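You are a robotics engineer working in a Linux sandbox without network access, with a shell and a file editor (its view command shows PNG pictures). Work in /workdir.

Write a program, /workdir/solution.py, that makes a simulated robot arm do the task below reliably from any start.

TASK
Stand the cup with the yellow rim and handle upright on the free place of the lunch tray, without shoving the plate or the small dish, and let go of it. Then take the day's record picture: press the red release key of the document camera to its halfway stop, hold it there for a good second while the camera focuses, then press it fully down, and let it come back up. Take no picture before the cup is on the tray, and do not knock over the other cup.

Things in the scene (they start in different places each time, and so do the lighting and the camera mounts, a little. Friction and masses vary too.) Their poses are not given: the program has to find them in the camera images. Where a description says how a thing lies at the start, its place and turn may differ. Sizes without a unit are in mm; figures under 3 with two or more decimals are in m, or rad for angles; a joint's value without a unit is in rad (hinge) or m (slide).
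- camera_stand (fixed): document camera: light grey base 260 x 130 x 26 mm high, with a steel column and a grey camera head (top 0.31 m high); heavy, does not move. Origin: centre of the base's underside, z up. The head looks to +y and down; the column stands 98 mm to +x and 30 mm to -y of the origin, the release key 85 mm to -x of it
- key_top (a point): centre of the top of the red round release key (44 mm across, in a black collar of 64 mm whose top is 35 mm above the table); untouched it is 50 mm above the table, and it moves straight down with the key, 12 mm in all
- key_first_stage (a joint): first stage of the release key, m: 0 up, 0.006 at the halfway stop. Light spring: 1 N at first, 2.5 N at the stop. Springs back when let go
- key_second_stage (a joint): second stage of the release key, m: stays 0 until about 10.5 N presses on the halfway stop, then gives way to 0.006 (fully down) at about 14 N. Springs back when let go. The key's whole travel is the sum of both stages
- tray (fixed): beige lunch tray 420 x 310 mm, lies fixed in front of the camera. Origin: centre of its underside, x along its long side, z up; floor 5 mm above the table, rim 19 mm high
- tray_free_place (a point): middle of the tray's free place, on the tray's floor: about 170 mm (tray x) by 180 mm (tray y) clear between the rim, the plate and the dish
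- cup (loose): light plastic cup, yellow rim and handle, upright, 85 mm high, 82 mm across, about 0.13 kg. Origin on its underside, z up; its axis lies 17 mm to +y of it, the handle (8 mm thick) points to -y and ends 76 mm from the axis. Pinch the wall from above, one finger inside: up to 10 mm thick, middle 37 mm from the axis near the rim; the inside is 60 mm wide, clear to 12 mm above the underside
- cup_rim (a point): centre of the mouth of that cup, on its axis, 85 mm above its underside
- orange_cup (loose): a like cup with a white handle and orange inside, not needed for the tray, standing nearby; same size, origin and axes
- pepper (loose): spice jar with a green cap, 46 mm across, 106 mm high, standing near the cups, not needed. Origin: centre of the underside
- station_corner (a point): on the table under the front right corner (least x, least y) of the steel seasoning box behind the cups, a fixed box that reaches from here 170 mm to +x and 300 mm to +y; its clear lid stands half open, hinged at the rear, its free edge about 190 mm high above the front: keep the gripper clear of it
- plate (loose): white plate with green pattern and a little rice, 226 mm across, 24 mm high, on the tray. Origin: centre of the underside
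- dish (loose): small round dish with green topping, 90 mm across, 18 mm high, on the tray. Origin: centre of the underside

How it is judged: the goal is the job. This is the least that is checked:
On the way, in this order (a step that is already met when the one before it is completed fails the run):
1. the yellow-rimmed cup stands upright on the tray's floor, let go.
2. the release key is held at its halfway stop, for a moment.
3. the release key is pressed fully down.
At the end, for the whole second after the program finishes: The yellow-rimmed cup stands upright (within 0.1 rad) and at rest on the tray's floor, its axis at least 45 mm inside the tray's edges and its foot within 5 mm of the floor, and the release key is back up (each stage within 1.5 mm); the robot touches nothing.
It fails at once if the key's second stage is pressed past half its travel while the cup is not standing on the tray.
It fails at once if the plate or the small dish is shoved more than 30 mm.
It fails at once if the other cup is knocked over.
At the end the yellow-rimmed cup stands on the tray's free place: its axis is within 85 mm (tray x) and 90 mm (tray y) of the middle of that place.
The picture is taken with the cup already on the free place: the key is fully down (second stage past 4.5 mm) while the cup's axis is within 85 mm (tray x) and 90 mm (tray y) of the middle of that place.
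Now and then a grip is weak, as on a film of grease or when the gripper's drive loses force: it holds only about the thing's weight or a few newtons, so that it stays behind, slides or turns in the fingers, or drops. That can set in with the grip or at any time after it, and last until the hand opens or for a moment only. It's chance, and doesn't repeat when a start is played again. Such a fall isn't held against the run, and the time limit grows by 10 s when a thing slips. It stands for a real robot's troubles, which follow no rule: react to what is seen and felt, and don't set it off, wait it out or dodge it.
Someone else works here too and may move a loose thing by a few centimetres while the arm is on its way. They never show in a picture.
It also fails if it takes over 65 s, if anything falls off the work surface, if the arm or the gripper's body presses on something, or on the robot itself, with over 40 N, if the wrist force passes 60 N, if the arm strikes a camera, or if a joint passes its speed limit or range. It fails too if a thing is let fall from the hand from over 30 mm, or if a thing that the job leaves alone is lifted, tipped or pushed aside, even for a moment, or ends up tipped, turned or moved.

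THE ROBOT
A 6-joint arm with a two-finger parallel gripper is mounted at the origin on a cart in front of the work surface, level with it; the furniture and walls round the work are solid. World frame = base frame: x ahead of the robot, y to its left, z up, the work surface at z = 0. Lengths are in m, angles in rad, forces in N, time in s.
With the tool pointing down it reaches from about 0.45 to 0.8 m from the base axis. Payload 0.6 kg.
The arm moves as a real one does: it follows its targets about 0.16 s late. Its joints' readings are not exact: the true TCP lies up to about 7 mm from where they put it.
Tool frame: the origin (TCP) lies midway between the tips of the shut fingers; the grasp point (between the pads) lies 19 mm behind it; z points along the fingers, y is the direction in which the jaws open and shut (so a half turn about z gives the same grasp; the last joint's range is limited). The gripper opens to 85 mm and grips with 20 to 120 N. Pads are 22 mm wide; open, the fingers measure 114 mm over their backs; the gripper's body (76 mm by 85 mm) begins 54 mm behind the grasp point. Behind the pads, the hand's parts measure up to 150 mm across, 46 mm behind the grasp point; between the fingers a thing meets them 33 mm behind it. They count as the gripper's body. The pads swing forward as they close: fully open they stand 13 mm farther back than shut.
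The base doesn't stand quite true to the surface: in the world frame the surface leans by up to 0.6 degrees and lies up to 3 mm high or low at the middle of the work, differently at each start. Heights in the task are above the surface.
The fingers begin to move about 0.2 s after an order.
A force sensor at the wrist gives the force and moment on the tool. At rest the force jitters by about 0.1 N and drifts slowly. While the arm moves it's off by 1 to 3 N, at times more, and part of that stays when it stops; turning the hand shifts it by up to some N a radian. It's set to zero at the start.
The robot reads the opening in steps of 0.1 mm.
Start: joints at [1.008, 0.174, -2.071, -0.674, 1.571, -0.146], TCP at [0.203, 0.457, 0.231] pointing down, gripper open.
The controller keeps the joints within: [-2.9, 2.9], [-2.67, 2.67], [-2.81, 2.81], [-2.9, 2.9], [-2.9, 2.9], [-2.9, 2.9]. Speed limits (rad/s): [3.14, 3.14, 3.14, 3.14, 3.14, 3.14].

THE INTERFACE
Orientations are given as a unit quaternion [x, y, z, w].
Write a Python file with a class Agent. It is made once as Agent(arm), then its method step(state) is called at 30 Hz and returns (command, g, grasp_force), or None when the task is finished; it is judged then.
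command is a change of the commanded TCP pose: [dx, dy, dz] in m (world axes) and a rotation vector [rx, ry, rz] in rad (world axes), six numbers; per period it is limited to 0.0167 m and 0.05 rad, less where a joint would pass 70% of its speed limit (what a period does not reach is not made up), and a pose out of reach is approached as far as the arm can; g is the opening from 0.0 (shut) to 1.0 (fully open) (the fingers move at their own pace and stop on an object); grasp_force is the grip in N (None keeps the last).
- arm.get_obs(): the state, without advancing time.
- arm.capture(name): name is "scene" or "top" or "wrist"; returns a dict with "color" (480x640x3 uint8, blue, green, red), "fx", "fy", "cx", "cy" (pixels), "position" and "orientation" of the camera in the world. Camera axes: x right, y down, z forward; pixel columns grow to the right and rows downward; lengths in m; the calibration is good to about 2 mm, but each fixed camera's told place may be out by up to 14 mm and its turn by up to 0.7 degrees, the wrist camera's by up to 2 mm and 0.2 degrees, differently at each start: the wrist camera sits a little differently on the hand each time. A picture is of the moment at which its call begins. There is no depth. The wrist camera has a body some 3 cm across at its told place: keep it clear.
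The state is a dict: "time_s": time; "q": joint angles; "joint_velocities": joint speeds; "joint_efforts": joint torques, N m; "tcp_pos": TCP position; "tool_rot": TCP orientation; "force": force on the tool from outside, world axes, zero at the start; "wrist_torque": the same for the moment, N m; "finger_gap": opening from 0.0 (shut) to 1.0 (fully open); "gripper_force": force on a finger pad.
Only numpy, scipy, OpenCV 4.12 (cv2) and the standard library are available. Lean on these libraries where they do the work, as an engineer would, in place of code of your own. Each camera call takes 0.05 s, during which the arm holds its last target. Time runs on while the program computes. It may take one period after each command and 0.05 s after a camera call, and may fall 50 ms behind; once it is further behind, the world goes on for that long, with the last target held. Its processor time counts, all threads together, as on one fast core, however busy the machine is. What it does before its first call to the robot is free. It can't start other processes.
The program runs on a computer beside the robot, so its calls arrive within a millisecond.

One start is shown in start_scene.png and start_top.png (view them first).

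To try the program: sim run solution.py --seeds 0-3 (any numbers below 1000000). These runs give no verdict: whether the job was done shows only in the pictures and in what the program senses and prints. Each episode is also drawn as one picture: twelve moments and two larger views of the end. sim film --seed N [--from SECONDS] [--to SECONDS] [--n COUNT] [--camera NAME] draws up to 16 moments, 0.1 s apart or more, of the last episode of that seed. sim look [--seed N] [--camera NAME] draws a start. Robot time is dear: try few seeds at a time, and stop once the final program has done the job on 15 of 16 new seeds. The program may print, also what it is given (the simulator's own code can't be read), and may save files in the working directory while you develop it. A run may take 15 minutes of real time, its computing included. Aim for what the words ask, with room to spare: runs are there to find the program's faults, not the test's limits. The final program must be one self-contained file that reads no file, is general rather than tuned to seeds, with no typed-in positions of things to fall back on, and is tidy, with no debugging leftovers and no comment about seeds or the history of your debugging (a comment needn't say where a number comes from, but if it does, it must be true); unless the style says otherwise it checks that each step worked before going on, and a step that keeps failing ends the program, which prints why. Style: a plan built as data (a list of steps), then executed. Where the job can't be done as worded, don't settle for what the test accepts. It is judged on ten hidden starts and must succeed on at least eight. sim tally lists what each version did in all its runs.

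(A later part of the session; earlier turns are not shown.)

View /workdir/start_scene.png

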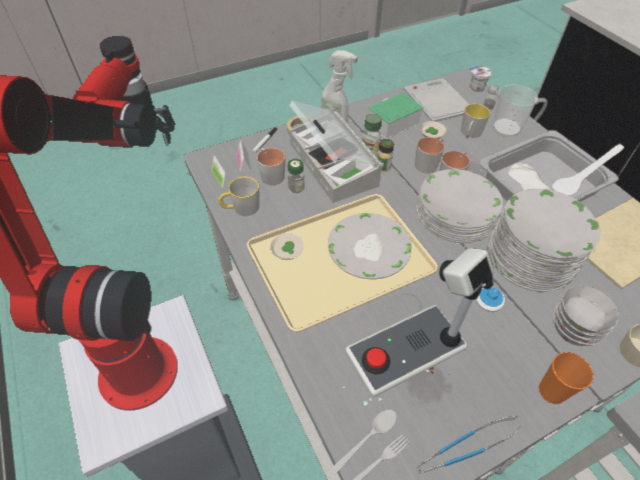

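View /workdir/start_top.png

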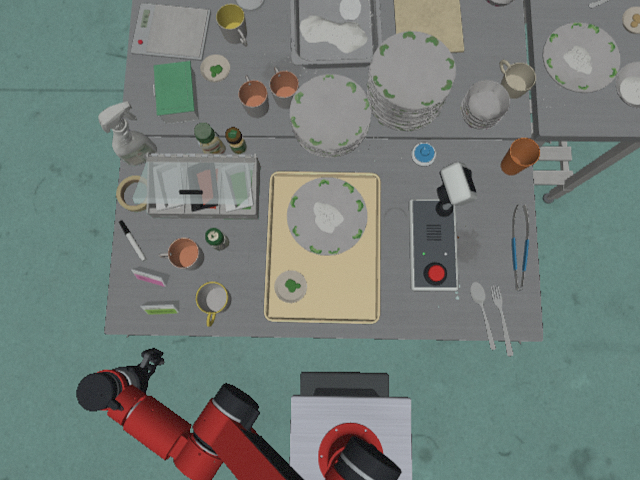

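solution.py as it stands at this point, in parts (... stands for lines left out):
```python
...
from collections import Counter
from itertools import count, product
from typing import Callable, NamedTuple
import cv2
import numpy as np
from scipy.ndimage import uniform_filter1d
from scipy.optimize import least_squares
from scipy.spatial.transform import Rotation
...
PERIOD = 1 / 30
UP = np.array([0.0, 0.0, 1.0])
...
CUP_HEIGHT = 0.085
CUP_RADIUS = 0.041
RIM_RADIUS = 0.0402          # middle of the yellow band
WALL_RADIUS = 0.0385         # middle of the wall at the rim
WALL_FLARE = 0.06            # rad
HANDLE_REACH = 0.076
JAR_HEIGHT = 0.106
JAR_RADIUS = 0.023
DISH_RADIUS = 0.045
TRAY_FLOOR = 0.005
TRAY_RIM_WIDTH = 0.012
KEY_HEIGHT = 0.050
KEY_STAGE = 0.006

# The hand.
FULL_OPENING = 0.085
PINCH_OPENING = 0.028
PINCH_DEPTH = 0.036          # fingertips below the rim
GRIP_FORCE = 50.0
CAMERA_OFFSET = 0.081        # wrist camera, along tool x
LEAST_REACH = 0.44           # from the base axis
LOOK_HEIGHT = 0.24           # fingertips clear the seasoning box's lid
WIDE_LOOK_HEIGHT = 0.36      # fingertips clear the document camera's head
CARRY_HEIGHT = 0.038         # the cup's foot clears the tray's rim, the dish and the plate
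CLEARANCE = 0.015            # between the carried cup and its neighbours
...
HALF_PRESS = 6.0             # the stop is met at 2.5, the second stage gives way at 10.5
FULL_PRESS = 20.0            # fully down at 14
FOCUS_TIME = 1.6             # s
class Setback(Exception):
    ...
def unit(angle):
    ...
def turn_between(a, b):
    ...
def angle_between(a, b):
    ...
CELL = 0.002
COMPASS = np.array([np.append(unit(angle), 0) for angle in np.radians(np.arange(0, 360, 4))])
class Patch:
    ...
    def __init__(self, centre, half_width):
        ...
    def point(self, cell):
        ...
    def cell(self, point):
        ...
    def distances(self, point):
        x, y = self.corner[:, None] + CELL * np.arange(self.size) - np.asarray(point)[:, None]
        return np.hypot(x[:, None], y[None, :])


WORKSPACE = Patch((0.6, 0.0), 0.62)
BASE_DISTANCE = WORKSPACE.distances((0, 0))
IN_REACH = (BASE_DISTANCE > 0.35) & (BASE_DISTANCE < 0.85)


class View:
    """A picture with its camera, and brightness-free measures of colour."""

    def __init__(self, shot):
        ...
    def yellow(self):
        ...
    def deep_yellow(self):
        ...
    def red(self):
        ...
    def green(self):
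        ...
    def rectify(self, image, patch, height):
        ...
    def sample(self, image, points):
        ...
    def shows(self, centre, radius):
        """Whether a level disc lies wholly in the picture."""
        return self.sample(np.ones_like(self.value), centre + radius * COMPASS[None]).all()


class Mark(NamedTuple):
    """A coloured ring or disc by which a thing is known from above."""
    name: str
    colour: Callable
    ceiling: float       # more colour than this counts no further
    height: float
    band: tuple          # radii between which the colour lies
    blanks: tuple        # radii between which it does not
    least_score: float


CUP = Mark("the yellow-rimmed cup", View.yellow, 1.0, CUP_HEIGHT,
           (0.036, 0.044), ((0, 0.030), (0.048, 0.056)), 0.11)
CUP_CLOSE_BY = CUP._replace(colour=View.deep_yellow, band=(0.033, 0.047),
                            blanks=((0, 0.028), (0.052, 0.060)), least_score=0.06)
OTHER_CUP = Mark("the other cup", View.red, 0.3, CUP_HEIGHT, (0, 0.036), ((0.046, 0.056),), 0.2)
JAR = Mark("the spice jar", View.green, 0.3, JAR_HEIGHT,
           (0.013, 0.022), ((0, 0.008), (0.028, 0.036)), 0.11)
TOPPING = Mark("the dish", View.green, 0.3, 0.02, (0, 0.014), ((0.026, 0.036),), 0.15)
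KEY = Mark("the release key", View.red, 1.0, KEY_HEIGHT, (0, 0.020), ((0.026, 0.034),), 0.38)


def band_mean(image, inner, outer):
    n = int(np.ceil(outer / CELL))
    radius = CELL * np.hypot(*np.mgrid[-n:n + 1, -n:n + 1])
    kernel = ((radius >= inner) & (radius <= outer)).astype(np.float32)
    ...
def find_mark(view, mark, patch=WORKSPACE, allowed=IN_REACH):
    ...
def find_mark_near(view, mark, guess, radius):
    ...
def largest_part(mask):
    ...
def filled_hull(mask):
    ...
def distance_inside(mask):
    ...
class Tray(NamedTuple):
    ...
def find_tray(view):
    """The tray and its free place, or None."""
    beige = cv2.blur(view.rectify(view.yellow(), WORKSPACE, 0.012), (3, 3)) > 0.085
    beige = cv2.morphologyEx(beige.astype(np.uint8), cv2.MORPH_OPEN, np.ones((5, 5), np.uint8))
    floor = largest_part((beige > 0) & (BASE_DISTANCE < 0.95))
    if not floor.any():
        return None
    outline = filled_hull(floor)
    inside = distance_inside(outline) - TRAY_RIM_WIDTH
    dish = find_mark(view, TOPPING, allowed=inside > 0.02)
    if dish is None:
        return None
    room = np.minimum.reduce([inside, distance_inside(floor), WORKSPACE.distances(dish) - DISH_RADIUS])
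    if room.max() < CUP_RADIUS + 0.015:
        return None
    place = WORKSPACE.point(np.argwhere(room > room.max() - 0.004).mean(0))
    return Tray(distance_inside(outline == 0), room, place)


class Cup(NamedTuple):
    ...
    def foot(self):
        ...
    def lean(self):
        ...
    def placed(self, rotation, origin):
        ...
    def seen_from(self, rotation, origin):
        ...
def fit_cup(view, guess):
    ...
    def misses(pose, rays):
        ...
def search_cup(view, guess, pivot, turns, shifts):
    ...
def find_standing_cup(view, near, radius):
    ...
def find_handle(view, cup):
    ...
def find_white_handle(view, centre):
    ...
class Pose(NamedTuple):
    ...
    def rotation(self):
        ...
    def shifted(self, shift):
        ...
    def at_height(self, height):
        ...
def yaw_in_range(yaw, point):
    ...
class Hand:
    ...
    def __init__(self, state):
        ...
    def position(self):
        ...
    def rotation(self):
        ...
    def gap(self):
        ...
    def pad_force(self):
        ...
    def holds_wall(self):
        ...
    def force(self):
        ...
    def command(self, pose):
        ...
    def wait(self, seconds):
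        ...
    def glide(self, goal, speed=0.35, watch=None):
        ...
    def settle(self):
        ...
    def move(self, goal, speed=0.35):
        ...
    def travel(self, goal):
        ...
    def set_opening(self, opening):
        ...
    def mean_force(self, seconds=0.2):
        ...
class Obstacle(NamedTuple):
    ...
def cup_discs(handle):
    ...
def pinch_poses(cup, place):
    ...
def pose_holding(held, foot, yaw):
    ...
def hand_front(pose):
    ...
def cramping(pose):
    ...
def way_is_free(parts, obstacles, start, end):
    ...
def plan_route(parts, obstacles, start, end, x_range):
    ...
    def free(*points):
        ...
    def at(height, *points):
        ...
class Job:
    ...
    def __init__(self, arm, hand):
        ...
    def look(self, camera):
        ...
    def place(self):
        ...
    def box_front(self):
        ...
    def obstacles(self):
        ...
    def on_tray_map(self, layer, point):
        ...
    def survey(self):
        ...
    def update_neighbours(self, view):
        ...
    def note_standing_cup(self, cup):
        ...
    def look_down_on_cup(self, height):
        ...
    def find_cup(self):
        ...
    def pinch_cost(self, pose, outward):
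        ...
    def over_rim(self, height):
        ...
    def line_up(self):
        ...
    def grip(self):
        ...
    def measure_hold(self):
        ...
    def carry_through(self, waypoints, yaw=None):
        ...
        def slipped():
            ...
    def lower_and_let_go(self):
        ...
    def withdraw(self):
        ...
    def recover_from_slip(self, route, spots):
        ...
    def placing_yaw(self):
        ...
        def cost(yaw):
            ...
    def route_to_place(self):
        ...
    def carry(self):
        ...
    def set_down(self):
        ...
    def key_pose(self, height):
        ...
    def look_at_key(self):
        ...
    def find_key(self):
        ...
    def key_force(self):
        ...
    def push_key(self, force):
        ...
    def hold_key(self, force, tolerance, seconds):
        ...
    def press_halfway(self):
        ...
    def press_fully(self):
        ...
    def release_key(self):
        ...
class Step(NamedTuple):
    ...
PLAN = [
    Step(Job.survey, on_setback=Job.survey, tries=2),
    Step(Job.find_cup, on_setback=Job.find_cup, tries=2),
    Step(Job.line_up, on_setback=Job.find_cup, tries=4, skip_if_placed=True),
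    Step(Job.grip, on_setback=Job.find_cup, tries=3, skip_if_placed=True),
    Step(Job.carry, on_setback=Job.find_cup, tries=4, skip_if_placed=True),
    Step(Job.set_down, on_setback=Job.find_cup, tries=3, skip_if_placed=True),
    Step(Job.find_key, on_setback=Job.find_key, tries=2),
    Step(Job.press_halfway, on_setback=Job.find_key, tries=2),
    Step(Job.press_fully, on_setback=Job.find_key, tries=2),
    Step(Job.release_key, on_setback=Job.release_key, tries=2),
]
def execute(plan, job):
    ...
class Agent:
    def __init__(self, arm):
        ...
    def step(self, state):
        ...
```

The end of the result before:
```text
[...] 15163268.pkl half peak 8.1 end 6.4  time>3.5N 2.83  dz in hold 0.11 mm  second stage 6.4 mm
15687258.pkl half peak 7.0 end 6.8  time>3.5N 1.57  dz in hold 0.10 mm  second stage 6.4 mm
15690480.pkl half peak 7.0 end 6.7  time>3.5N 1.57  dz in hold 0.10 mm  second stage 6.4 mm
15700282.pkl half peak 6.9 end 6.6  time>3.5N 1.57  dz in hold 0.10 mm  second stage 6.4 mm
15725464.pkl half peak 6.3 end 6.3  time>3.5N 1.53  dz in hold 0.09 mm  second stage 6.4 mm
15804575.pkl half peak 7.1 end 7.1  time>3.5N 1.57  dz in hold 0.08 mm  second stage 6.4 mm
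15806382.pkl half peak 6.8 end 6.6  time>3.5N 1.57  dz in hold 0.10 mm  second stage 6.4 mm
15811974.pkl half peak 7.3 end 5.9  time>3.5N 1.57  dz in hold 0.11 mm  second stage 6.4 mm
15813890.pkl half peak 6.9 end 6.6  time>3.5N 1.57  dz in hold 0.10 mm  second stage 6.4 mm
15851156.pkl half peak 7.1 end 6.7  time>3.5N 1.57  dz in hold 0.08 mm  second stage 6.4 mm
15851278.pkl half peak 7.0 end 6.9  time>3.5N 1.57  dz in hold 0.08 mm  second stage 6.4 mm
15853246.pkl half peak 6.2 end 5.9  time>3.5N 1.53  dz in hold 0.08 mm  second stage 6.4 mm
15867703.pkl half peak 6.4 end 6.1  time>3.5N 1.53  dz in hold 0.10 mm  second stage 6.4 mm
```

```bash
cd /workdir; python3 - <<'E'
import sys; sys.path.insert(0,'.')
from solution import *; import pickle
l,p=pickle.load(open('dev/p1.pkl','rb')); rows=[]
for i in (78,79,71):
    c=dict(p['start_scene'][0]); c['color']=cv2.imread(f'dev/st/scene_{i}.png'); v=View(c)
    g=lambda a:cv2.cvtColor(np.clip(a*700+40,0,255).astype(np.uint8),cv2.COLOR_GRAY2BGR)
    rows.append(np.hstack([c['color'],g(v.yellow()),cv2.imread(f'dev/st/top_{i}.png')]))
cv2.imwrite('m.png',np.vstack(rows))
E
```

View /workdir/m.png

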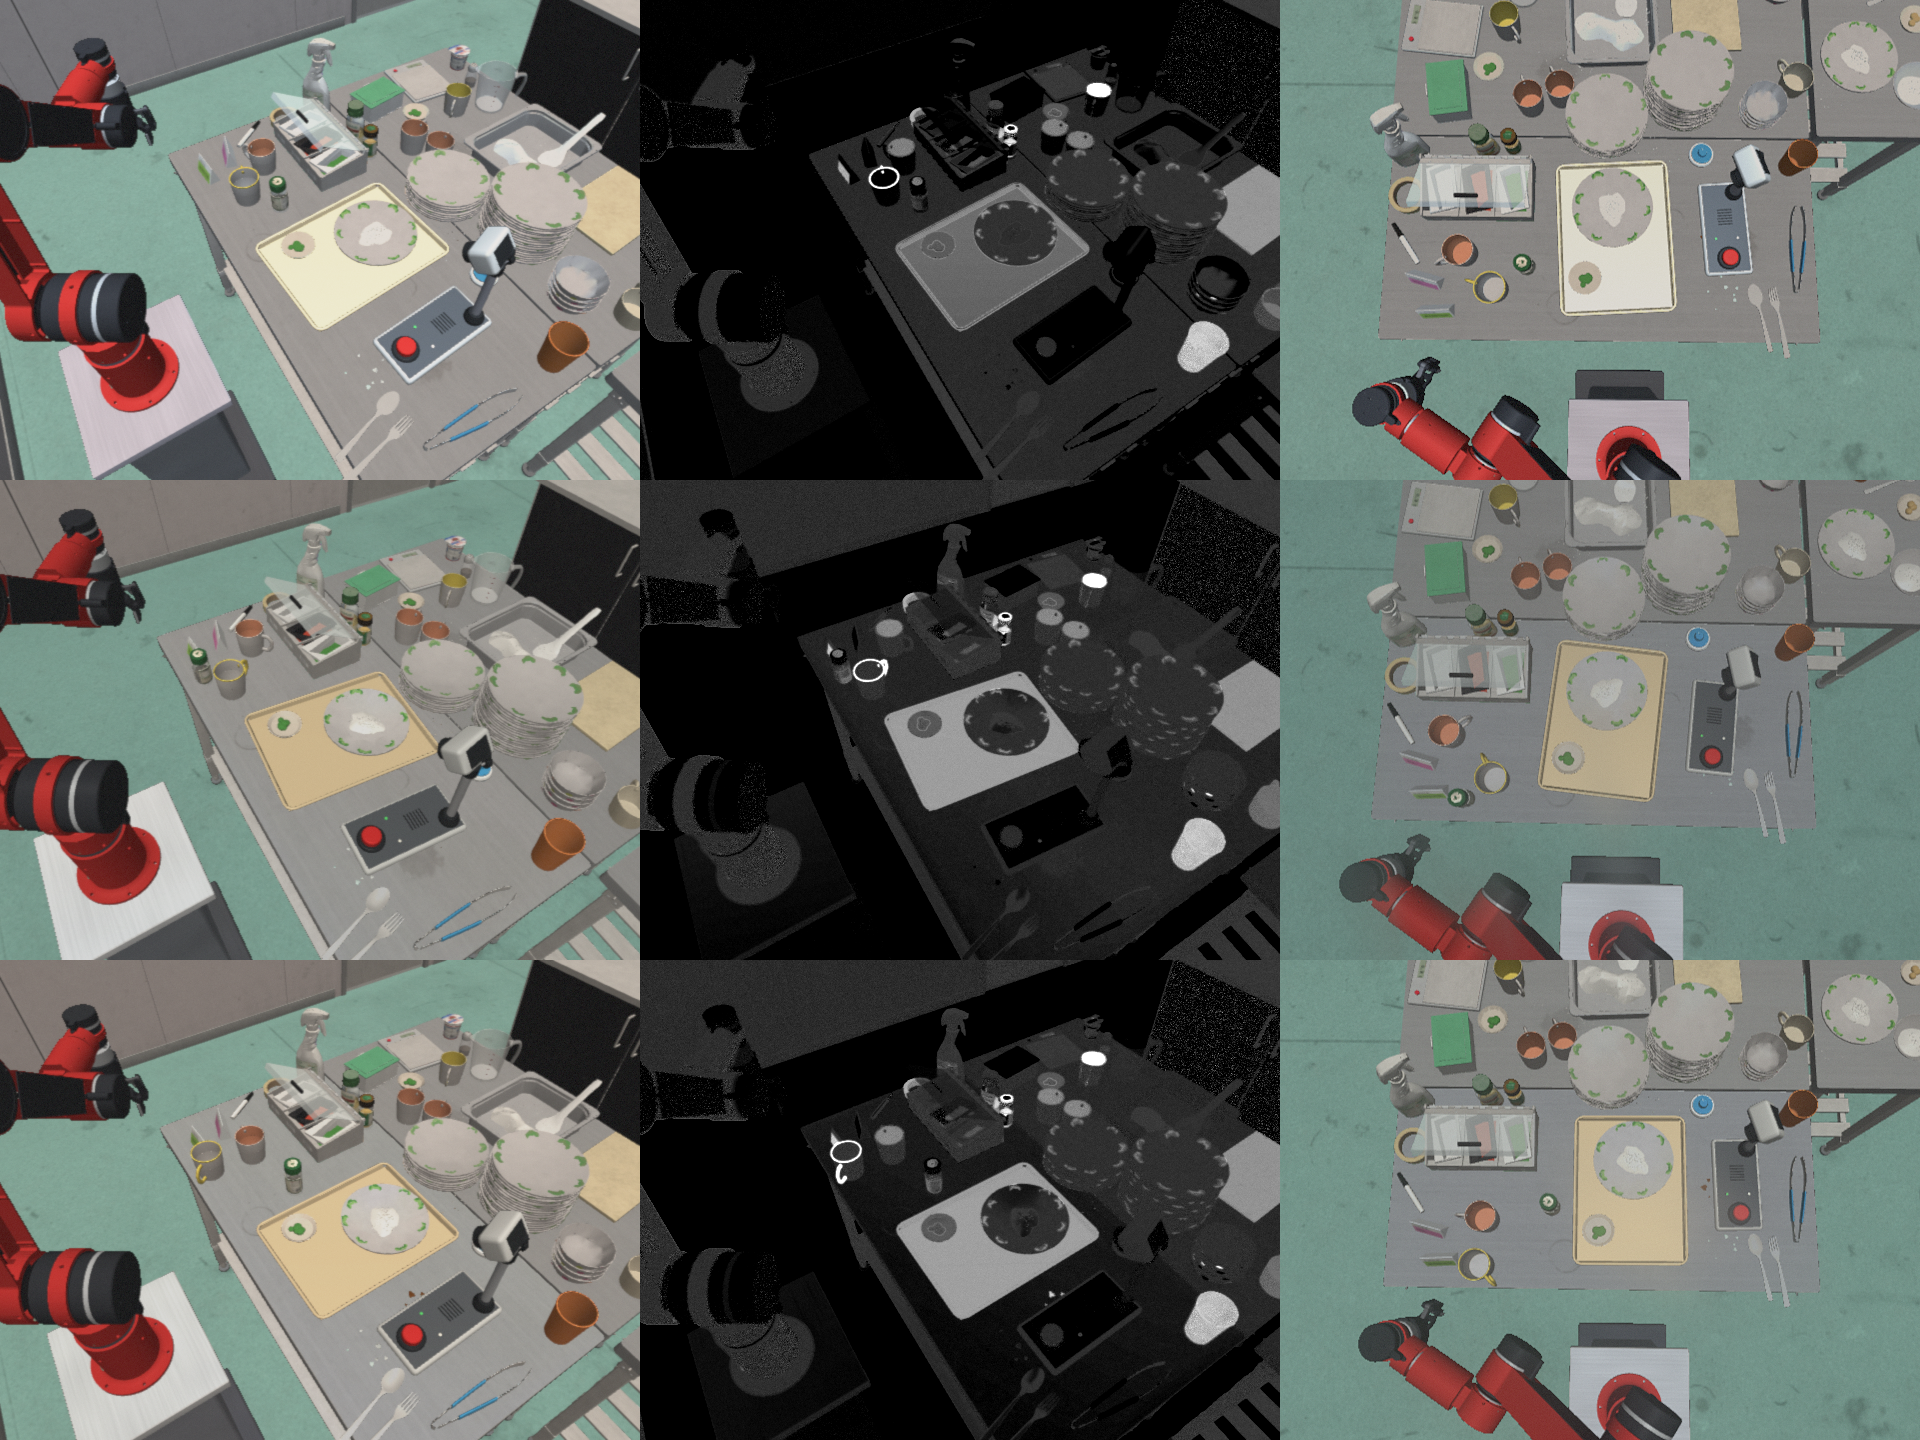

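```bash
cd /workdir; python3 - <<'E'
exec(open('dev/ed.py').read())
between("    beige = cv2.blur(","    inside = distance_inside",'''    yellow = view.rectify(view.yellow(), WORKSPACE, 0.012)
    tint = cv2.blur(yellow, (61, 61))[IN_REACH].max()      # only the tray has so broad a patch of beige
    beige = (cv2.blur(yellow, (3, 3)) > 0.55 * tint).astype(np.uint8)
    beige = cv2.morphologyEx(beige, cv2.MORPH_OPEN, np.ones((5, 5), np.uint8))
    floor = largest_part((beige > 0) & (BASE_DISTANCE < 0.95))
    if not floor.any():
        return None
    outline = filled_hull(floor)
    if not 0.8 < outline.sum() * CELL ** 2 / TRAY_AREA < 1.25:
        return None
''')
sub("TRAY_FLOOR = 0.005\n","TRAY_AREA = 0.42 * 0.31\nTRAY_FLOOR = 0.005\n")
sub("IN_REACH = (BASE_DISTANCE > 0.35) & (BASE_DISTANCE < 0.85)","AHEAD = WORKSPACE.corner[0] + CELL * np.arange(WORKSPACE.size)[:, None] > 0.28    # of the arm at its start\nIN_REACH = AHEAD & (BASE_DISTANCE > 0.35) & (BASE_DISTANCE < 0.85)")
sub("((0.026, 0.034),), 0.38)","((0.026, 0.034),), 0.33)")
sub("(0.028, 0.036)), 0.11)","(0.028, 0.036)), 0.1)")
E
python3 dev/t9.py | head -6; cat solution.py | sed -n '1,60p;380,900p'; python3 -m pyflakes solution.py; awk 'length>120' solution.py
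```

```text
cup,2nd,other,2nd,jar,2nd,key,2nd,scenekey,2nd,topping,2nd,room,area,beige
[0.175 0.036 0.255 0.117 0.136 0.061 0.466 0.119 0.572 0.112 0.206 0.109 0.086 0.122 0.081]
[0.208 0.056 0.286 0.124 0.215 0.077 0.629 0.129 0.66  0.155 0.291 0.145 0.09  0.135 0.161]
[0.231 0.075 0.298 0.133 0.229 0.084 0.668 0.144 0.689 0.203 0.296 0.197 0.096 0.146 0.191]
[79 86 79 71 71 54 71 34 55 85 48 41 37 72 78] [51 84 43 60 53 74 67 78 70 35 79 35 35 35 51]
15163268.pkl half peak 8.1 end 6.4  time>3.5N 2.83  dz in hold 0.11 mm  second stage 6.4 mm
"""Stand the yellow-rimmed cup on the lunch tray, then take the record picture.

The job is the list PLAN at the end of this file. Each step is a generator that yields one
motion command per control period and raises Setback if its check fails; the Agent then
goes back to the step that the plan names for that case.
"""
from collections import Counter
from itertools import count, product
from typing import Callable, NamedTuple

import cv2
import numpy as np
from scipy.ndimage import uniform_filter1d
from scipy.optimize import least_squares
from scipy.spatial.transform import Rotation

cv2.setNumThreads(1)

PERIOD = 1 / 30
UP = np.array([0.0, 0.0, 1.0])

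# Sizes of the things, m.
CUP_HEIGHT = 0.085
CUP_RADIUS = 0.041
RIM_RADIUS = 0.0402          # middle of the yellow band
WALL_RADIUS = 0.0385         # middle of the wall at the rim
WALL_FLARE = 0.06            # rad
HANDLE_REACH = 0.076
JAR_HEIGHT = 0.106
JAR_RADIUS = 0.023
DISH_RADIUS = 0.045
TRAY_AREA = 0.42 * 0.31
TRAY_FLOOR = 0.005
TRAY_RIM_WIDTH = 0.012
KEY_HEIGHT = 0.050
KEY_STAGE = 0.006

# The hand.
FULL_OPENING = 0.085
PINCH_OPENING = 0.028
PINCH_DEPTH = 0.036          # fingertips below the rim
GRIP_FORCE = 50.0
CAMERA_OFFSET = 0.081        # wrist camera, along tool x
LEAST_REACH = 0.44           # from the base axis
LOOK_HEIGHT = 0.24           # fingertips clear the seasoning box's lid
WIDE_LOOK_HEIGHT = 0.36      # fingertips clear the document camera's head
CARRY_HEIGHT = 0.038         # the cup's foot clears the tray's rim, the dish and the plate
CLEARANCE = 0.015            # between the carried cup and its neighbours

# Forces on the key, N.
HALF_PRESS = 6.0             # the stop is met at 2.5, the second stage gives way at 10.5
FULL_PRESS = 20.0            # fully down at 14
FOCUS_TIME = 1.6             # s


class Setback(Exception):
    """A step's check failed."""


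def unit(angle):
    def force(self):
        return np.asarray(self.state["force"])

    def command(self, pose):
        turn = pose.rotation * self.target.rotation.inv()
        shift = pose.position - self.target.position
        self.target = pose
        return np.append(shift, turn.as_rotvec())

    def wait(self, seconds):
        for _ in range(round(seconds / PERIOD)):
            yield np.zeros(6)

    def glide(self, goal, speed=0.35, watch=None):
        """Go straight to the goal, starting and ending gently; stop early once watch() is true."""
        start = self.target
        distance = np.linalg.norm(goal.position - start.position)
        turn = abs(goal.yaw - start.yaw) + np.linalg.norm(goal.lean - start.lean)
        duration = max(1.5 * distance / speed, 1.5 * turn / 1.35, np.sqrt(6 * distance / 1.5), PERIOD)
        for u in np.linspace(0, 1, int(np.ceil(duration / PERIOD)) + 1)[1:]:
            share = u * u * (3 - 2 * u)
            yield self.command(Pose(*(a + share * (b - a) for a, b in zip(start, goal))))
            if watch and watch():
                return False
        return True

    def settle(self):
        """Come to rest in free space, and take up what the arm is then short of its target."""
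        yield from self.wait(0.35)
        shift = self.target.position - self.position
        turn = (self.target.rotation * self.rotation.inv()).as_rotvec()
        periods = int(max(np.linalg.norm(shift) / 0.002, np.linalg.norm(turn) / 0.01))
        if periods:
            for _ in range(periods):
                yield np.append(shift, turn) / periods
            yield from self.wait(0.3)

    def move(self, goal, speed=0.35):
        yield from self.glide(goal, speed)
        yield from self.settle()

    def travel(self, goal):
        """Move to a goal aloft, rising first."""
        if self.target.position[2] < LOOK_HEIGHT - 0.025:
            yield from self.glide(self.target.at_height(LOOK_HEIGHT - 0.02))
        yield from self.move(goal)

    def set_opening(self, opening):
        """Order an opening and wait until the fingers have stopped."""
        self.opening = opening
        yield from self.wait(0.3)
        for _ in range(15):
            before = self.gap
            yield from self.wait(0.1)
            if abs(self.gap - before) < 0.0003:
                break

    def mean_force(self, seconds=0.2):
        forces = []
        for command in self.wait(seconds):
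            yield command
            forces.append(self.force)
        return np.mean(forces, axis=0)


# ---------------------------------------------------------------- planning

class Obstacle(NamedTuple):
    centre: np.ndarray
    radius: float
    height: float


def cup_discs(handle):
    """A cup's outline from above, as discs (offset from its axis, radius)."""
    return [(np.zeros(2), CUP_RADIUS), ((HANDLE_REACH - 0.013) * handle[:2], 0.013)]


def pinch_poses(cup, place):
    """Every pinch of the wall in which the cup can be taken to the place, with the wall's outward direction."""
    axis = cup.axis if cup.lean > 0.1 else UP
    level = turn_between(UP, axis)
    for angle in np.radians(np.arange(-180, 180, 10)):
        outward = level.apply(np.append(unit(angle), 0))
        if angle_between(outward, cup.handle) < np.radians(50):
            continue
        lean = turn_between(UP, axis + WALL_FLARE * outward)
        position = cup.rim + WALL_RADIUS * outward - PINCH_DEPTH * lean.apply(UP)
        for yaw in angle + np.pi * np.array([-1.5, -0.5, 0.5, 1.5]):
            if yaw_in_range(yaw, position) and yaw_in_range(yaw, place):
                yield Pose(position, yaw, lean.as_rotvec()), outward


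def pose_holding(held, foot, yaw):
    """The hand's pose that has the held cup's foot at that point, as upright as a modest lean allows."""
    lean = turn_between(Pose(foot, yaw).rotation.apply(held.axis), UP).as_rotvec()
    pose = Pose(foot, yaw, lean / max(1, np.linalg.norm(lean) / 0.35))
    return pose.shifted(-pose.rotation.apply(held.foot))


def hand_front(pose):
    """How far along x the hand and its camera reach at the height of the box's lid."""
    return pose.position[0] + max(CAMERA_OFFSET * np.cos(pose.yaw) + 0.025, 0.045 + 0.025 * abs(np.sin(pose.yaw)))


def cramping(pose):
    """How much nearer to the base the pose is than the arm likes."""
    return max(0, LEAST_REACH - np.linalg.norm(pose.position[:2]))


def way_is_free(parts, obstacles, start, end):
    """Whether discs (offset, radius) carried from start to end keep clear. One that is near must leave."""
    length = np.linalg.norm(end - start)
    heading = (end - start) / max(length, 1e-6)
    for (offset, radius), obstacle in product(parts, obstacles):
        apart = start + offset - obstacle.centre
        least = radius + obstacle.radius + CLEARANCE
        if np.linalg.norm(apart) < least:
            if apart @ heading < 0.7 * np.linalg.norm(apart):
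                return False
        elif np.linalg.norm(apart + np.clip(-apart @ heading, 0, length) * heading) < least:
            return False
    return True


def plan_route(parts, obstacles, start, end, x_range):
    """Waypoints for the cup's foot: low and round the obstacles if there is room, else over them."""
    def free(*points):
        return all(way_is_free(parts, obstacles, a, b) for a, b in zip(points, points[1:]))

    def at(height, *points):
        return [np.append(point, height) for point in points]

    if free(start, end):
        return at(CARRY_HEIGHT, start, end)
    vias = map(np.array, product(np.arange(*x_range, 0.015), np.linspace(start[1], end[1], 15)))
    for via in sorted(vias, key=lambda via: np.linalg.norm(via - start) + np.linalg.norm(end - via)):
        if np.linalg.norm(via) > LEAST_REACH and free(start, via, end):
            return at(CARRY_HEIGHT, start, via, end)
    past = next((point for point in np.linspace(start, end, 25) if free(point, point, end)), end)
    height = CLEARANCE + max(o.height for o in obstacles if not way_is_free(parts, [o], start, end))
    return at(height, start, past) + at(CARRY_HEIGHT, past + 0.25 * (end - past), end)


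# ---------------------------------------------------------------- the steps

class Job:
    """What is known of the scene, and the steps of the job."""

    def __init__(self, arm, hand):
        self.arm, self.hand = arm, hand
        self.key = None            # (x, y)
        self.neighbours = {}       # Mark: (x, y)
        self.other_handle = None   # direction, if known
        self.tray = None           # as the scene camera has it
        self.scene_error = None    # what to add to the scene camera's places
        self.cup = None            # in the world, as last seen
        self.held = None           # the cup in the tool frame
        self.cup_placed = False
        self.table_level = None    # as the arm's joints have it
        self.pinch = None
        self.key_area = None       # pixels, with the key up
        self.key_zero = None       # force reading with the key untouched

    def look(self, camera):
        return View(self.arm.capture(camera))

    @property
    def place(self):
        return self.tray.place + self.scene_error

    @property
    def box_front(self):
        """The seasoning box stands behind the cups and the jar, so not nearer than this x."""
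        return max(self.cup.rim[0], *(centre[0] for centre in self.neighbours.values())) + CUP_RADIUS

    def obstacles(self):
        other = self.neighbours[OTHER_CUP]
        discs = [(np.zeros(2), HANDLE_REACH)] if self.other_handle is None else cup_discs(self.other_handle)
        return [Obstacle(self.neighbours[JAR], JAR_RADIUS, JAR_HEIGHT),
                *(Obstacle(other + offset, radius, CUP_HEIGHT) for offset, radius in discs)]

    def on_tray_map(self, layer, point):
        return layer[WORKSPACE.cell(point[:2] - self.scene_error)]

    # Finding things.

    def survey(self):
        """Find everything with the fixed cameras, and measure their errors on the key."""
        yield from self.hand.move(self.hand.home)
        top, scene = self.look("top"), self.look("scene")
        found = {mark: find_mark(top, mark) for mark in (CUP, OTHER_CUP, JAR, KEY)}
        for mark, point in found.items():
            if point is None:
                raise Setback(f"{mark.name} is not seen from the top")
        key_in_scene = find_mark_near(scene, KEY, found[KEY], 0.08)
        self.tray = find_tray(scene)
        if self.tray is None or key_in_scene is None:
            raise Setback("the scene camera shows no free place on the tray, or no key")

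        toward_tray = self.tray.place - found[KEY]
        over = found[KEY] + 0.1 * toward_tray / np.linalg.norm(toward_tray) - [0.05, 0]
        yield from self.hand.travel(Pose(np.append(over, LOOK_HEIGHT), 0.0))
        self.key = find_mark_near(self.look("wrist"), KEY, found[KEY], 0.06)
        if self.key is None:
            raise Setback("the wrist camera does not show the key")
        top_error, self.scene_error = self.key - found[KEY], self.key - key_in_scene
        self.neighbours = {mark: found[mark] + top_error for mark in (OTHER_CUP, JAR)}
        self.other_handle = find_white_handle(top, found[OTHER_CUP])
        self.cup = Cup(np.append(found[CUP] + top_error, CUP_HEIGHT), UP, COMPASS[0])

    def update_neighbours(self, view):
        """Note where the neighbours in view are now, and return the farthest that one has moved."""
        moved = 0.0
        for mark, centre in self.neighbours.items():
            seen = find_mark_near(view, mark, centre, 0.08)
            if seen is not None and view.shows(np.append(seen, mark.height), mark.band[1] + 0.012):
                moved = max(moved, np.linalg.norm(seen - centre))
                self.neighbours[mark] = seen
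                if mark is OTHER_CUP and np.linalg.norm(seen - centre) > 0.015:
                    self.other_handle = None
        return moved

    def note_standing_cup(self, cup):
        self.cup = cup
        self.cup_placed = (self.table_level is not None and cup.lean < 0.09
                           and abs(cup.foot[2] - self.table_level - TRAY_FLOOR) < 0.012
                           and np.linalg.norm(cup.rim[:2] - self.place) < 0.035)

    def look_down_on_cup(self, height):
        yaw = self.hand.target.yaw
        yield from self.hand.travel(Pose(np.append(self.cup.rim[:2] - 0.025 * unit(yaw), height), yaw))
        view = self.look("wrist")
        self.update_neighbours(view)
        cup = find_standing_cup(view, self.cup, 0.25)
        return cup and find_handle(view, cup)

    def find_cup(self):
        cup = ((yield from self.look_down_on_cup(LOOK_HEIGHT))
               or (yield from self.look_down_on_cup(WIDE_LOOK_HEIGHT)))
        if cup is None:
            raise Setback("no standing cup is to be seen")
        self.note_standing_cup(cup)

    # Picking up.

    def pinch_cost(self, pose, outward):
        """Penalty for coming near the neighbours, the box or the base, and for turning far."""
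        finger = pose.position[:2] + 0.018 * outward[:2]
        knuckle = pose.position[:2] + 0.04 * outward[:2]
        gaps = [np.linalg.norm(part - o.centre) - o.radius for part in (finger, knuckle) for o in self.obstacles()]
        return (max(0, 0.045 - min(gaps))
                + 2 * max(0, hand_front(pose) - self.box_front)
                + 0.3 * cramping(pose)
                + 0.004 * abs(pose.yaw - self.hand.target.yaw)
                + 0.006 * outward[1])     # the tray's side is the uncluttered one

    def over_rim(self, height):
        return self.pinch.shifted(self.pinch.rotation.apply([0, 0, -PINCH_DEPTH - height]))

    def line_up(self):
        """Bring the fingers over the wall, and see that nothing has been moved meanwhile."""
        hand = self.hand
        hand.opening = PINCH_OPENING
        self.pinch, _ = min(pinch_poses(self.cup, self.place), key=lambda option: self.pinch_cost(*option))
        yield from hand.glide(self.over_rim(0.04).at_height(LOOK_HEIGHT - 0.02))
        for height in (0.04, 0.008):
            yield from hand.move(self.over_rim(height))
            view = self.look("wrist")
            cup = fit_cup(view, self.cup)
            if cup is None or np.linalg.norm(cup.rim - self.cup.rim) > 0.012 or self.update_neighbours(view) > 0.015:
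                raise Setback("something has been moved")
            self.pinch, self.cup = self.pinch.shifted(cup.rim - self.cup.rim), cup

    def grip(self):
        hand = self.hand
        zero = hand.force
        if not (yield from hand.glide(self.pinch, 0.05, lambda: np.linalg.norm(hand.force - zero) > 7)):
            raise Setback("the fingers met something on the way down")
        yield from hand.set_opening(0)
        if self.table_level is None:
            self.table_level = self.cup.foot[2]
        self.held = self.cup.seen_from(hand.rotation, hand.position)
        if not (hand.holds_wall and self.measure_hold()):
            yield from hand.set_opening(PINCH_OPENING)
            raise Setback("the wall is not between the fingers")

    # Carrying.

    def measure_hold(self):
        """See how the cup sits in the fingers, wherever it may have slid or turned. False if not seen."""
        rotation, position = self.hand.rotation, self.hand.position
        view, expected = self.look("wrist"), self.held.placed(rotation, position)
        turns = rotation.apply([(x, y, 0) for x in np.linspace(-0.3, 0.3, 5) for y in np.linspace(-0.6, 0.6, 11)])
        slides = rotation.apply([(0, 0, z) for z in np.arange(-0.008, 0.04, 0.006)])
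        cup = fit_cup(view, expected) or search_cup(view, expected, position, turns, slides)
        self.cup = cup or expected
        self.held = self.cup.seen_from(rotation, position)
        return cup is not None

    def carry_through(self, waypoints, yaw=None):
        """Take the cup's foot through the waypoints. False, and stopped, if it slips or the grip weakens."""
        hand, hold, periods = self.hand, self.held, count(1)
        least_force = 0.4 * GRIP_FORCE if hand.pad_force > 0.8 * GRIP_FORCE else -np.inf

        def slipped():
            if hand.holds_wall and next(periods) % 5 == 0:
                self.measure_hold()
            return (not hand.holds_wall or hand.pad_force < least_force
                    or np.linalg.norm(self.held.foot - hold.foot) > 0.007)

        for foot in waypoints:
            goal = pose_holding(hold, foot + self.table_level * UP, hand.target.yaw if yaw is None else yaw)
            if not (yield from hand.glide(goal, 0.22, slipped)):
                return False
        return True

    def lower_and_let_go(self):
        """Lower the cup where it is until it is felt to stand, then open the fingers."""
        hand = self.hand
        self.cup = self.held.placed(hand.rotation, hand.position)
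        on_tray = self.on_tray_map(self.tray.off_tray, self.cup.foot) == 0
        ground = self.table_level + TRAY_FLOOR * on_tray
        landed = hand.position[2] - self.cup.foot[2] + ground
        zero = hand.force[2]
        while (height := hand.target.position[2] - landed) > -0.011:
            yield hand.command(hand.target.shifted(-max(0.012, 1.4 * height) * PERIOD * UP))
            if height < PINCH_DEPTH and hand.force[2] - zero > 3.5:
                if (yield from hand.mean_force())[2] - zero > 3.5:    # still felt at rest
                    break
        yield hand.command(hand.target.at_height(hand.position[2]))
        yield from hand.set_opening(PINCH_OPENING)
        self.cup = self.held.placed(hand.rotation, hand.position)

    def withdraw(self):
        """Draw the fingers out of the cup along their own length."""
        yield from self.hand.glide(self.hand.target.shifted(self.hand.target.rotation.apply([0, 0, -0.05])), 0.15)

    def recover_from_slip(self, route, spots):
        """Stand the cup on the nearest of the bare spots, if it is still held, for a fresh grip."""
        hand = self.hand
        for _ in range(3):
            yield from hand.wait(0.2)
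            self.measure_hold()
            here = self.cup.foot[:2]
            spot = min(spots, key=lambda spot: np.linalg.norm(spot - here))
            touching = self.cup.foot[2] - self.table_level < TRAY_FLOOR + 0.004
            if not hand.holds_wall or touching or np.linalg.norm(spot - here) < 0.012:
                break
            height = max(self.cup.foot[2] - self.table_level, min(route, key=lambda p: np.linalg.norm(p[:2] - here))[2])
            if (yield from self.carry_through([np.append(here, height), np.append(spot, height)])):
                yield from hand.wait(0.25)
                break
        held = hand.holds_wall
        if held:
            yield from self.lower_and_let_go()
        yield from self.withdraw()
        raise Setback("the cup slipped in the fingers" if held else "the cup dropped from the fingers")

    def placing_yaw(self):
        """The yaw, near the present one, that leaves the handle room on the tray."""
        def cost(yaw):
            pose = pose_holding(self.held, np.append(self.place, 0), yaw)
            tip = self.place + HANDLE_REACH * pose.rotation.apply(self.held.handle)[:2]
            return (max(0, 0.022 - self.on_tray_map(self.tray.room, tip)) + 0.3 * cramping(pose)
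                    + 0.008 * abs(yaw - self.hand.target.yaw))
        yaws = self.hand.target.yaw + np.radians(np.arange(-180, 181, 10))
        return min((yaw for yaw in yaws if yaw_in_range(yaw, self.place)), key=cost)

    def route_to_place(self):
        """The cup's route, and the spots along it where the cup could be stood."""
        start = self.cup.rim[:2]
        parts = [*cup_discs(self.cup.handle), (self.hand.position[:2] - start, 0.025)]
        obstacles = self.obstacles()
        tray_front = WORKSPACE.point(np.argwhere(self.tray.room > 0).min(0))[0] + self.scene_error[0]
        nearest = min(start[0], tray_front + 0.02, *(centre[0] for centre in self.neighbours.values()))
        farthest = start[0] + max(0, self.box_front - hand_front(self.hand.target))
        route = plan_route(parts, obstacles, start, self.place, (nearest, farthest + 0.001))
        points = np.concatenate([np.linspace(a[:2], b[:2], 30) for a, b in zip(route, route[1:])])
        bare = [point for point in points if way_is_free(parts, obstacles, point, point)
                and max(self.on_tray_map(layer, point) for layer in (self.tray.room, self.tray.off_tray)) > 0.045]
        return route, [self.place, start, *bare]

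    def carry(self):
        tray = find_tray(self.look("scene"))      # the plate or the dish may have been moved
        if tray is not None and np.sum(tray.room > 0) > 0.96 * np.sum(self.tray.room > 0):   # not hidden by the arm
            self.tray = tray
        route, spots = self.route_to_place()
        if (yield from self.carry_through(route)) and (yield from self.carry_through(route[-1:], self.placing_yaw())):
            yield from self.hand.settle()
            self.measure_hold()
            if self.hand.holds_wall and np.linalg.norm(self.cup.foot[:2] - self.place) < 0.025:
                return
        yield from self.recover_from_slip(route, spots)

    def set_down(self):
        """Stand the cup, let go, and see from above that it stands on the free place."""
        hand = self.hand
        yield from self.lower_and_let_go()
        yield from self.withdraw()
        yield from hand.move(hand.target.at_height(0.18))
        cup = find_standing_cup(self.look("wrist"), self.cup, 0.1)
        if cup is not None:
            self.note_standing_cup(cup)
        if not self.cup_placed:
            raise Setback("the cup does not stand flat on the free place")

    # The key.

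    def key_pose(self, height):
        """Over the key, with the wrist camera beside the stand and not toward its column."""
        return Pose(np.append(self.key, KEY_HEIGHT + height), np.copysign(np.pi / 2, self.hand.target.yaw))

    def look_at_key(self):
        """Note the key's place, and return its area in the picture scaled to a standard distance."""
        yield from self.hand.move(self.key_pose(0.11))
        view = self.look("wrist")
        key = find_mark_near(view, KEY, self.key, 0.03)
        if key is None:
            raise Setback("the wrist camera does not show the key")
        self.key = key
        patch = Patch(key, 0.035)
        return view.rectify((view.red() > 0.5).astype(np.float32), patch, KEY_HEIGHT).sum()

    def find_key(self):
        hand = self.hand
        if hand.target.position[2] < KEY_HEIGHT + 0.1:
            yield from hand.glide(hand.target.at_height(KEY_HEIGHT + 0.11))
        hand.opening = 0
        self.key_area = yield from self.look_at_key()

    @property
    def key_force(self):
        return self.hand.force[2] - self.key_zero

    def push_key(self, force):
        """One period of moving toward that force on the key; faster while the key is not felt."""
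        if self.hand.target.position[2] < KEY_HEIGHT - 2 * KEY_STAGE - 0.024:
            raise Setback("the key is not felt where it was seen")
        speed = 0.008 if self.key_force < 0.7 else np.clip(0.0006 * (force - self.key_force), -0.006, 0.006)
        return self.hand.command(self.hand.target.shifted(-speed * PERIOD * UP))

    def hold_key(self, force, tolerance, seconds):
        """Push until the force has stayed near that value, and the key still, for so long."""
        heights = []
        for _ in range(round((seconds + 11) / PERIOD)):
            yield self.push_key(force)
            height = self.hand.position[2]
            steady = abs(self.key_force - force) < tolerance and (not heights or abs(height - heights[0]) < 0.0005)
            heights = heights + [height] if steady else []
            if len(heights) * PERIOD >= seconds:
                return
        raise Setback(f"the key does not hold steady at {force:.0f} N")

    def press_halfway(self):
        yield from self.hand.move(self.key_pose(0.013), 0.2)
        self.key_zero = (yield from self.hand.mean_force())[2]
        yield from self.hold_key(HALF_PRESS, 2.5, FOCUS_TIME)

    def press_fully(self):
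        halfway = self.hand.position[2]
        yield from self.hold_key(FULL_PRESS, 3.0, 0.4)
        if halfway - self.hand.position[2] < KEY_STAGE - 0.001:
            raise Setback("the key did not go down its second stage")

    def release_key(self):
        yield from self.hand.glide(self.key_pose(0.012), 0.06)
        if (yield from self.look_at_key()) < 0.965 * self.key_area:
            raise Setback("the key has not come back up")


# ---------------------------------------------------------------- the plan

class Step(NamedTuple):
    action: Callable
    on_setback: Callable             # the step to go back to
    tries: int
    skip_if_placed: bool = False     # a cup that slipped may already stand where it should


PLAN = [
    Step(Job.survey, on_setback=Job.survey, tries=2),
    Step(Job.find_cup, on_setback=Job.find_cup, tries=2),
    Step(Job.line_up, on_setback=Job.find_cup, tries=4, skip_if_placed=True),
    Step(Job.grip, on_setback=Job.find_cup, tries=3, skip_if_placed=True),
    Step(Job.carry, on_setback=Job.find_cup, tries=4, skip_if_placed=True),
    Step(Job.set_down, on_setback=Job.find_cup, tries=3, skip_if_placed=True),
    Step(Job.find_key, on_setback=Job.find_key, tries=2),
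    Step(Job.press_halfway, on_setback=Job.find_key, tries=2),
    Step(Job.press_fully, on_setback=Job.find_key, tries=2),
    Step(Job.release_key, on_setback=Job.release_key, tries=2),
]


def execute(plan, job):
    actions = [step.action for step in plan]
    setbacks = Counter()
    index = 0
    while index < len(plan):
        step = plan[index]
        name = step.action.__name__
        try:
            if not (step.skip_if_placed and job.cup_placed):
                yield from step.action(job)
            index += 1
        except Setback as reason:
            print(f"{job.hand.state['time_s']:.1f} s, {name}: {reason}")
            setbacks[name] += 1
            if setbacks[name] >= step.tries:
                print(f"Giving up: {name} has failed {step.tries} times.")
                yield from job.hand.glide(job.hand.target.at_height(LOOK_HEIGHT))
                return
            index = actions.index(step.on_setback)
    print("Done: the cup stands on the tray and the picture is taken.")


class Agent:
    def __init__(self, arm):
        self.hand = Hand(arm.get_obs())
        self.job = Job(arm, self.hand)
        self.commands = execute(PLAN, self.job)
```

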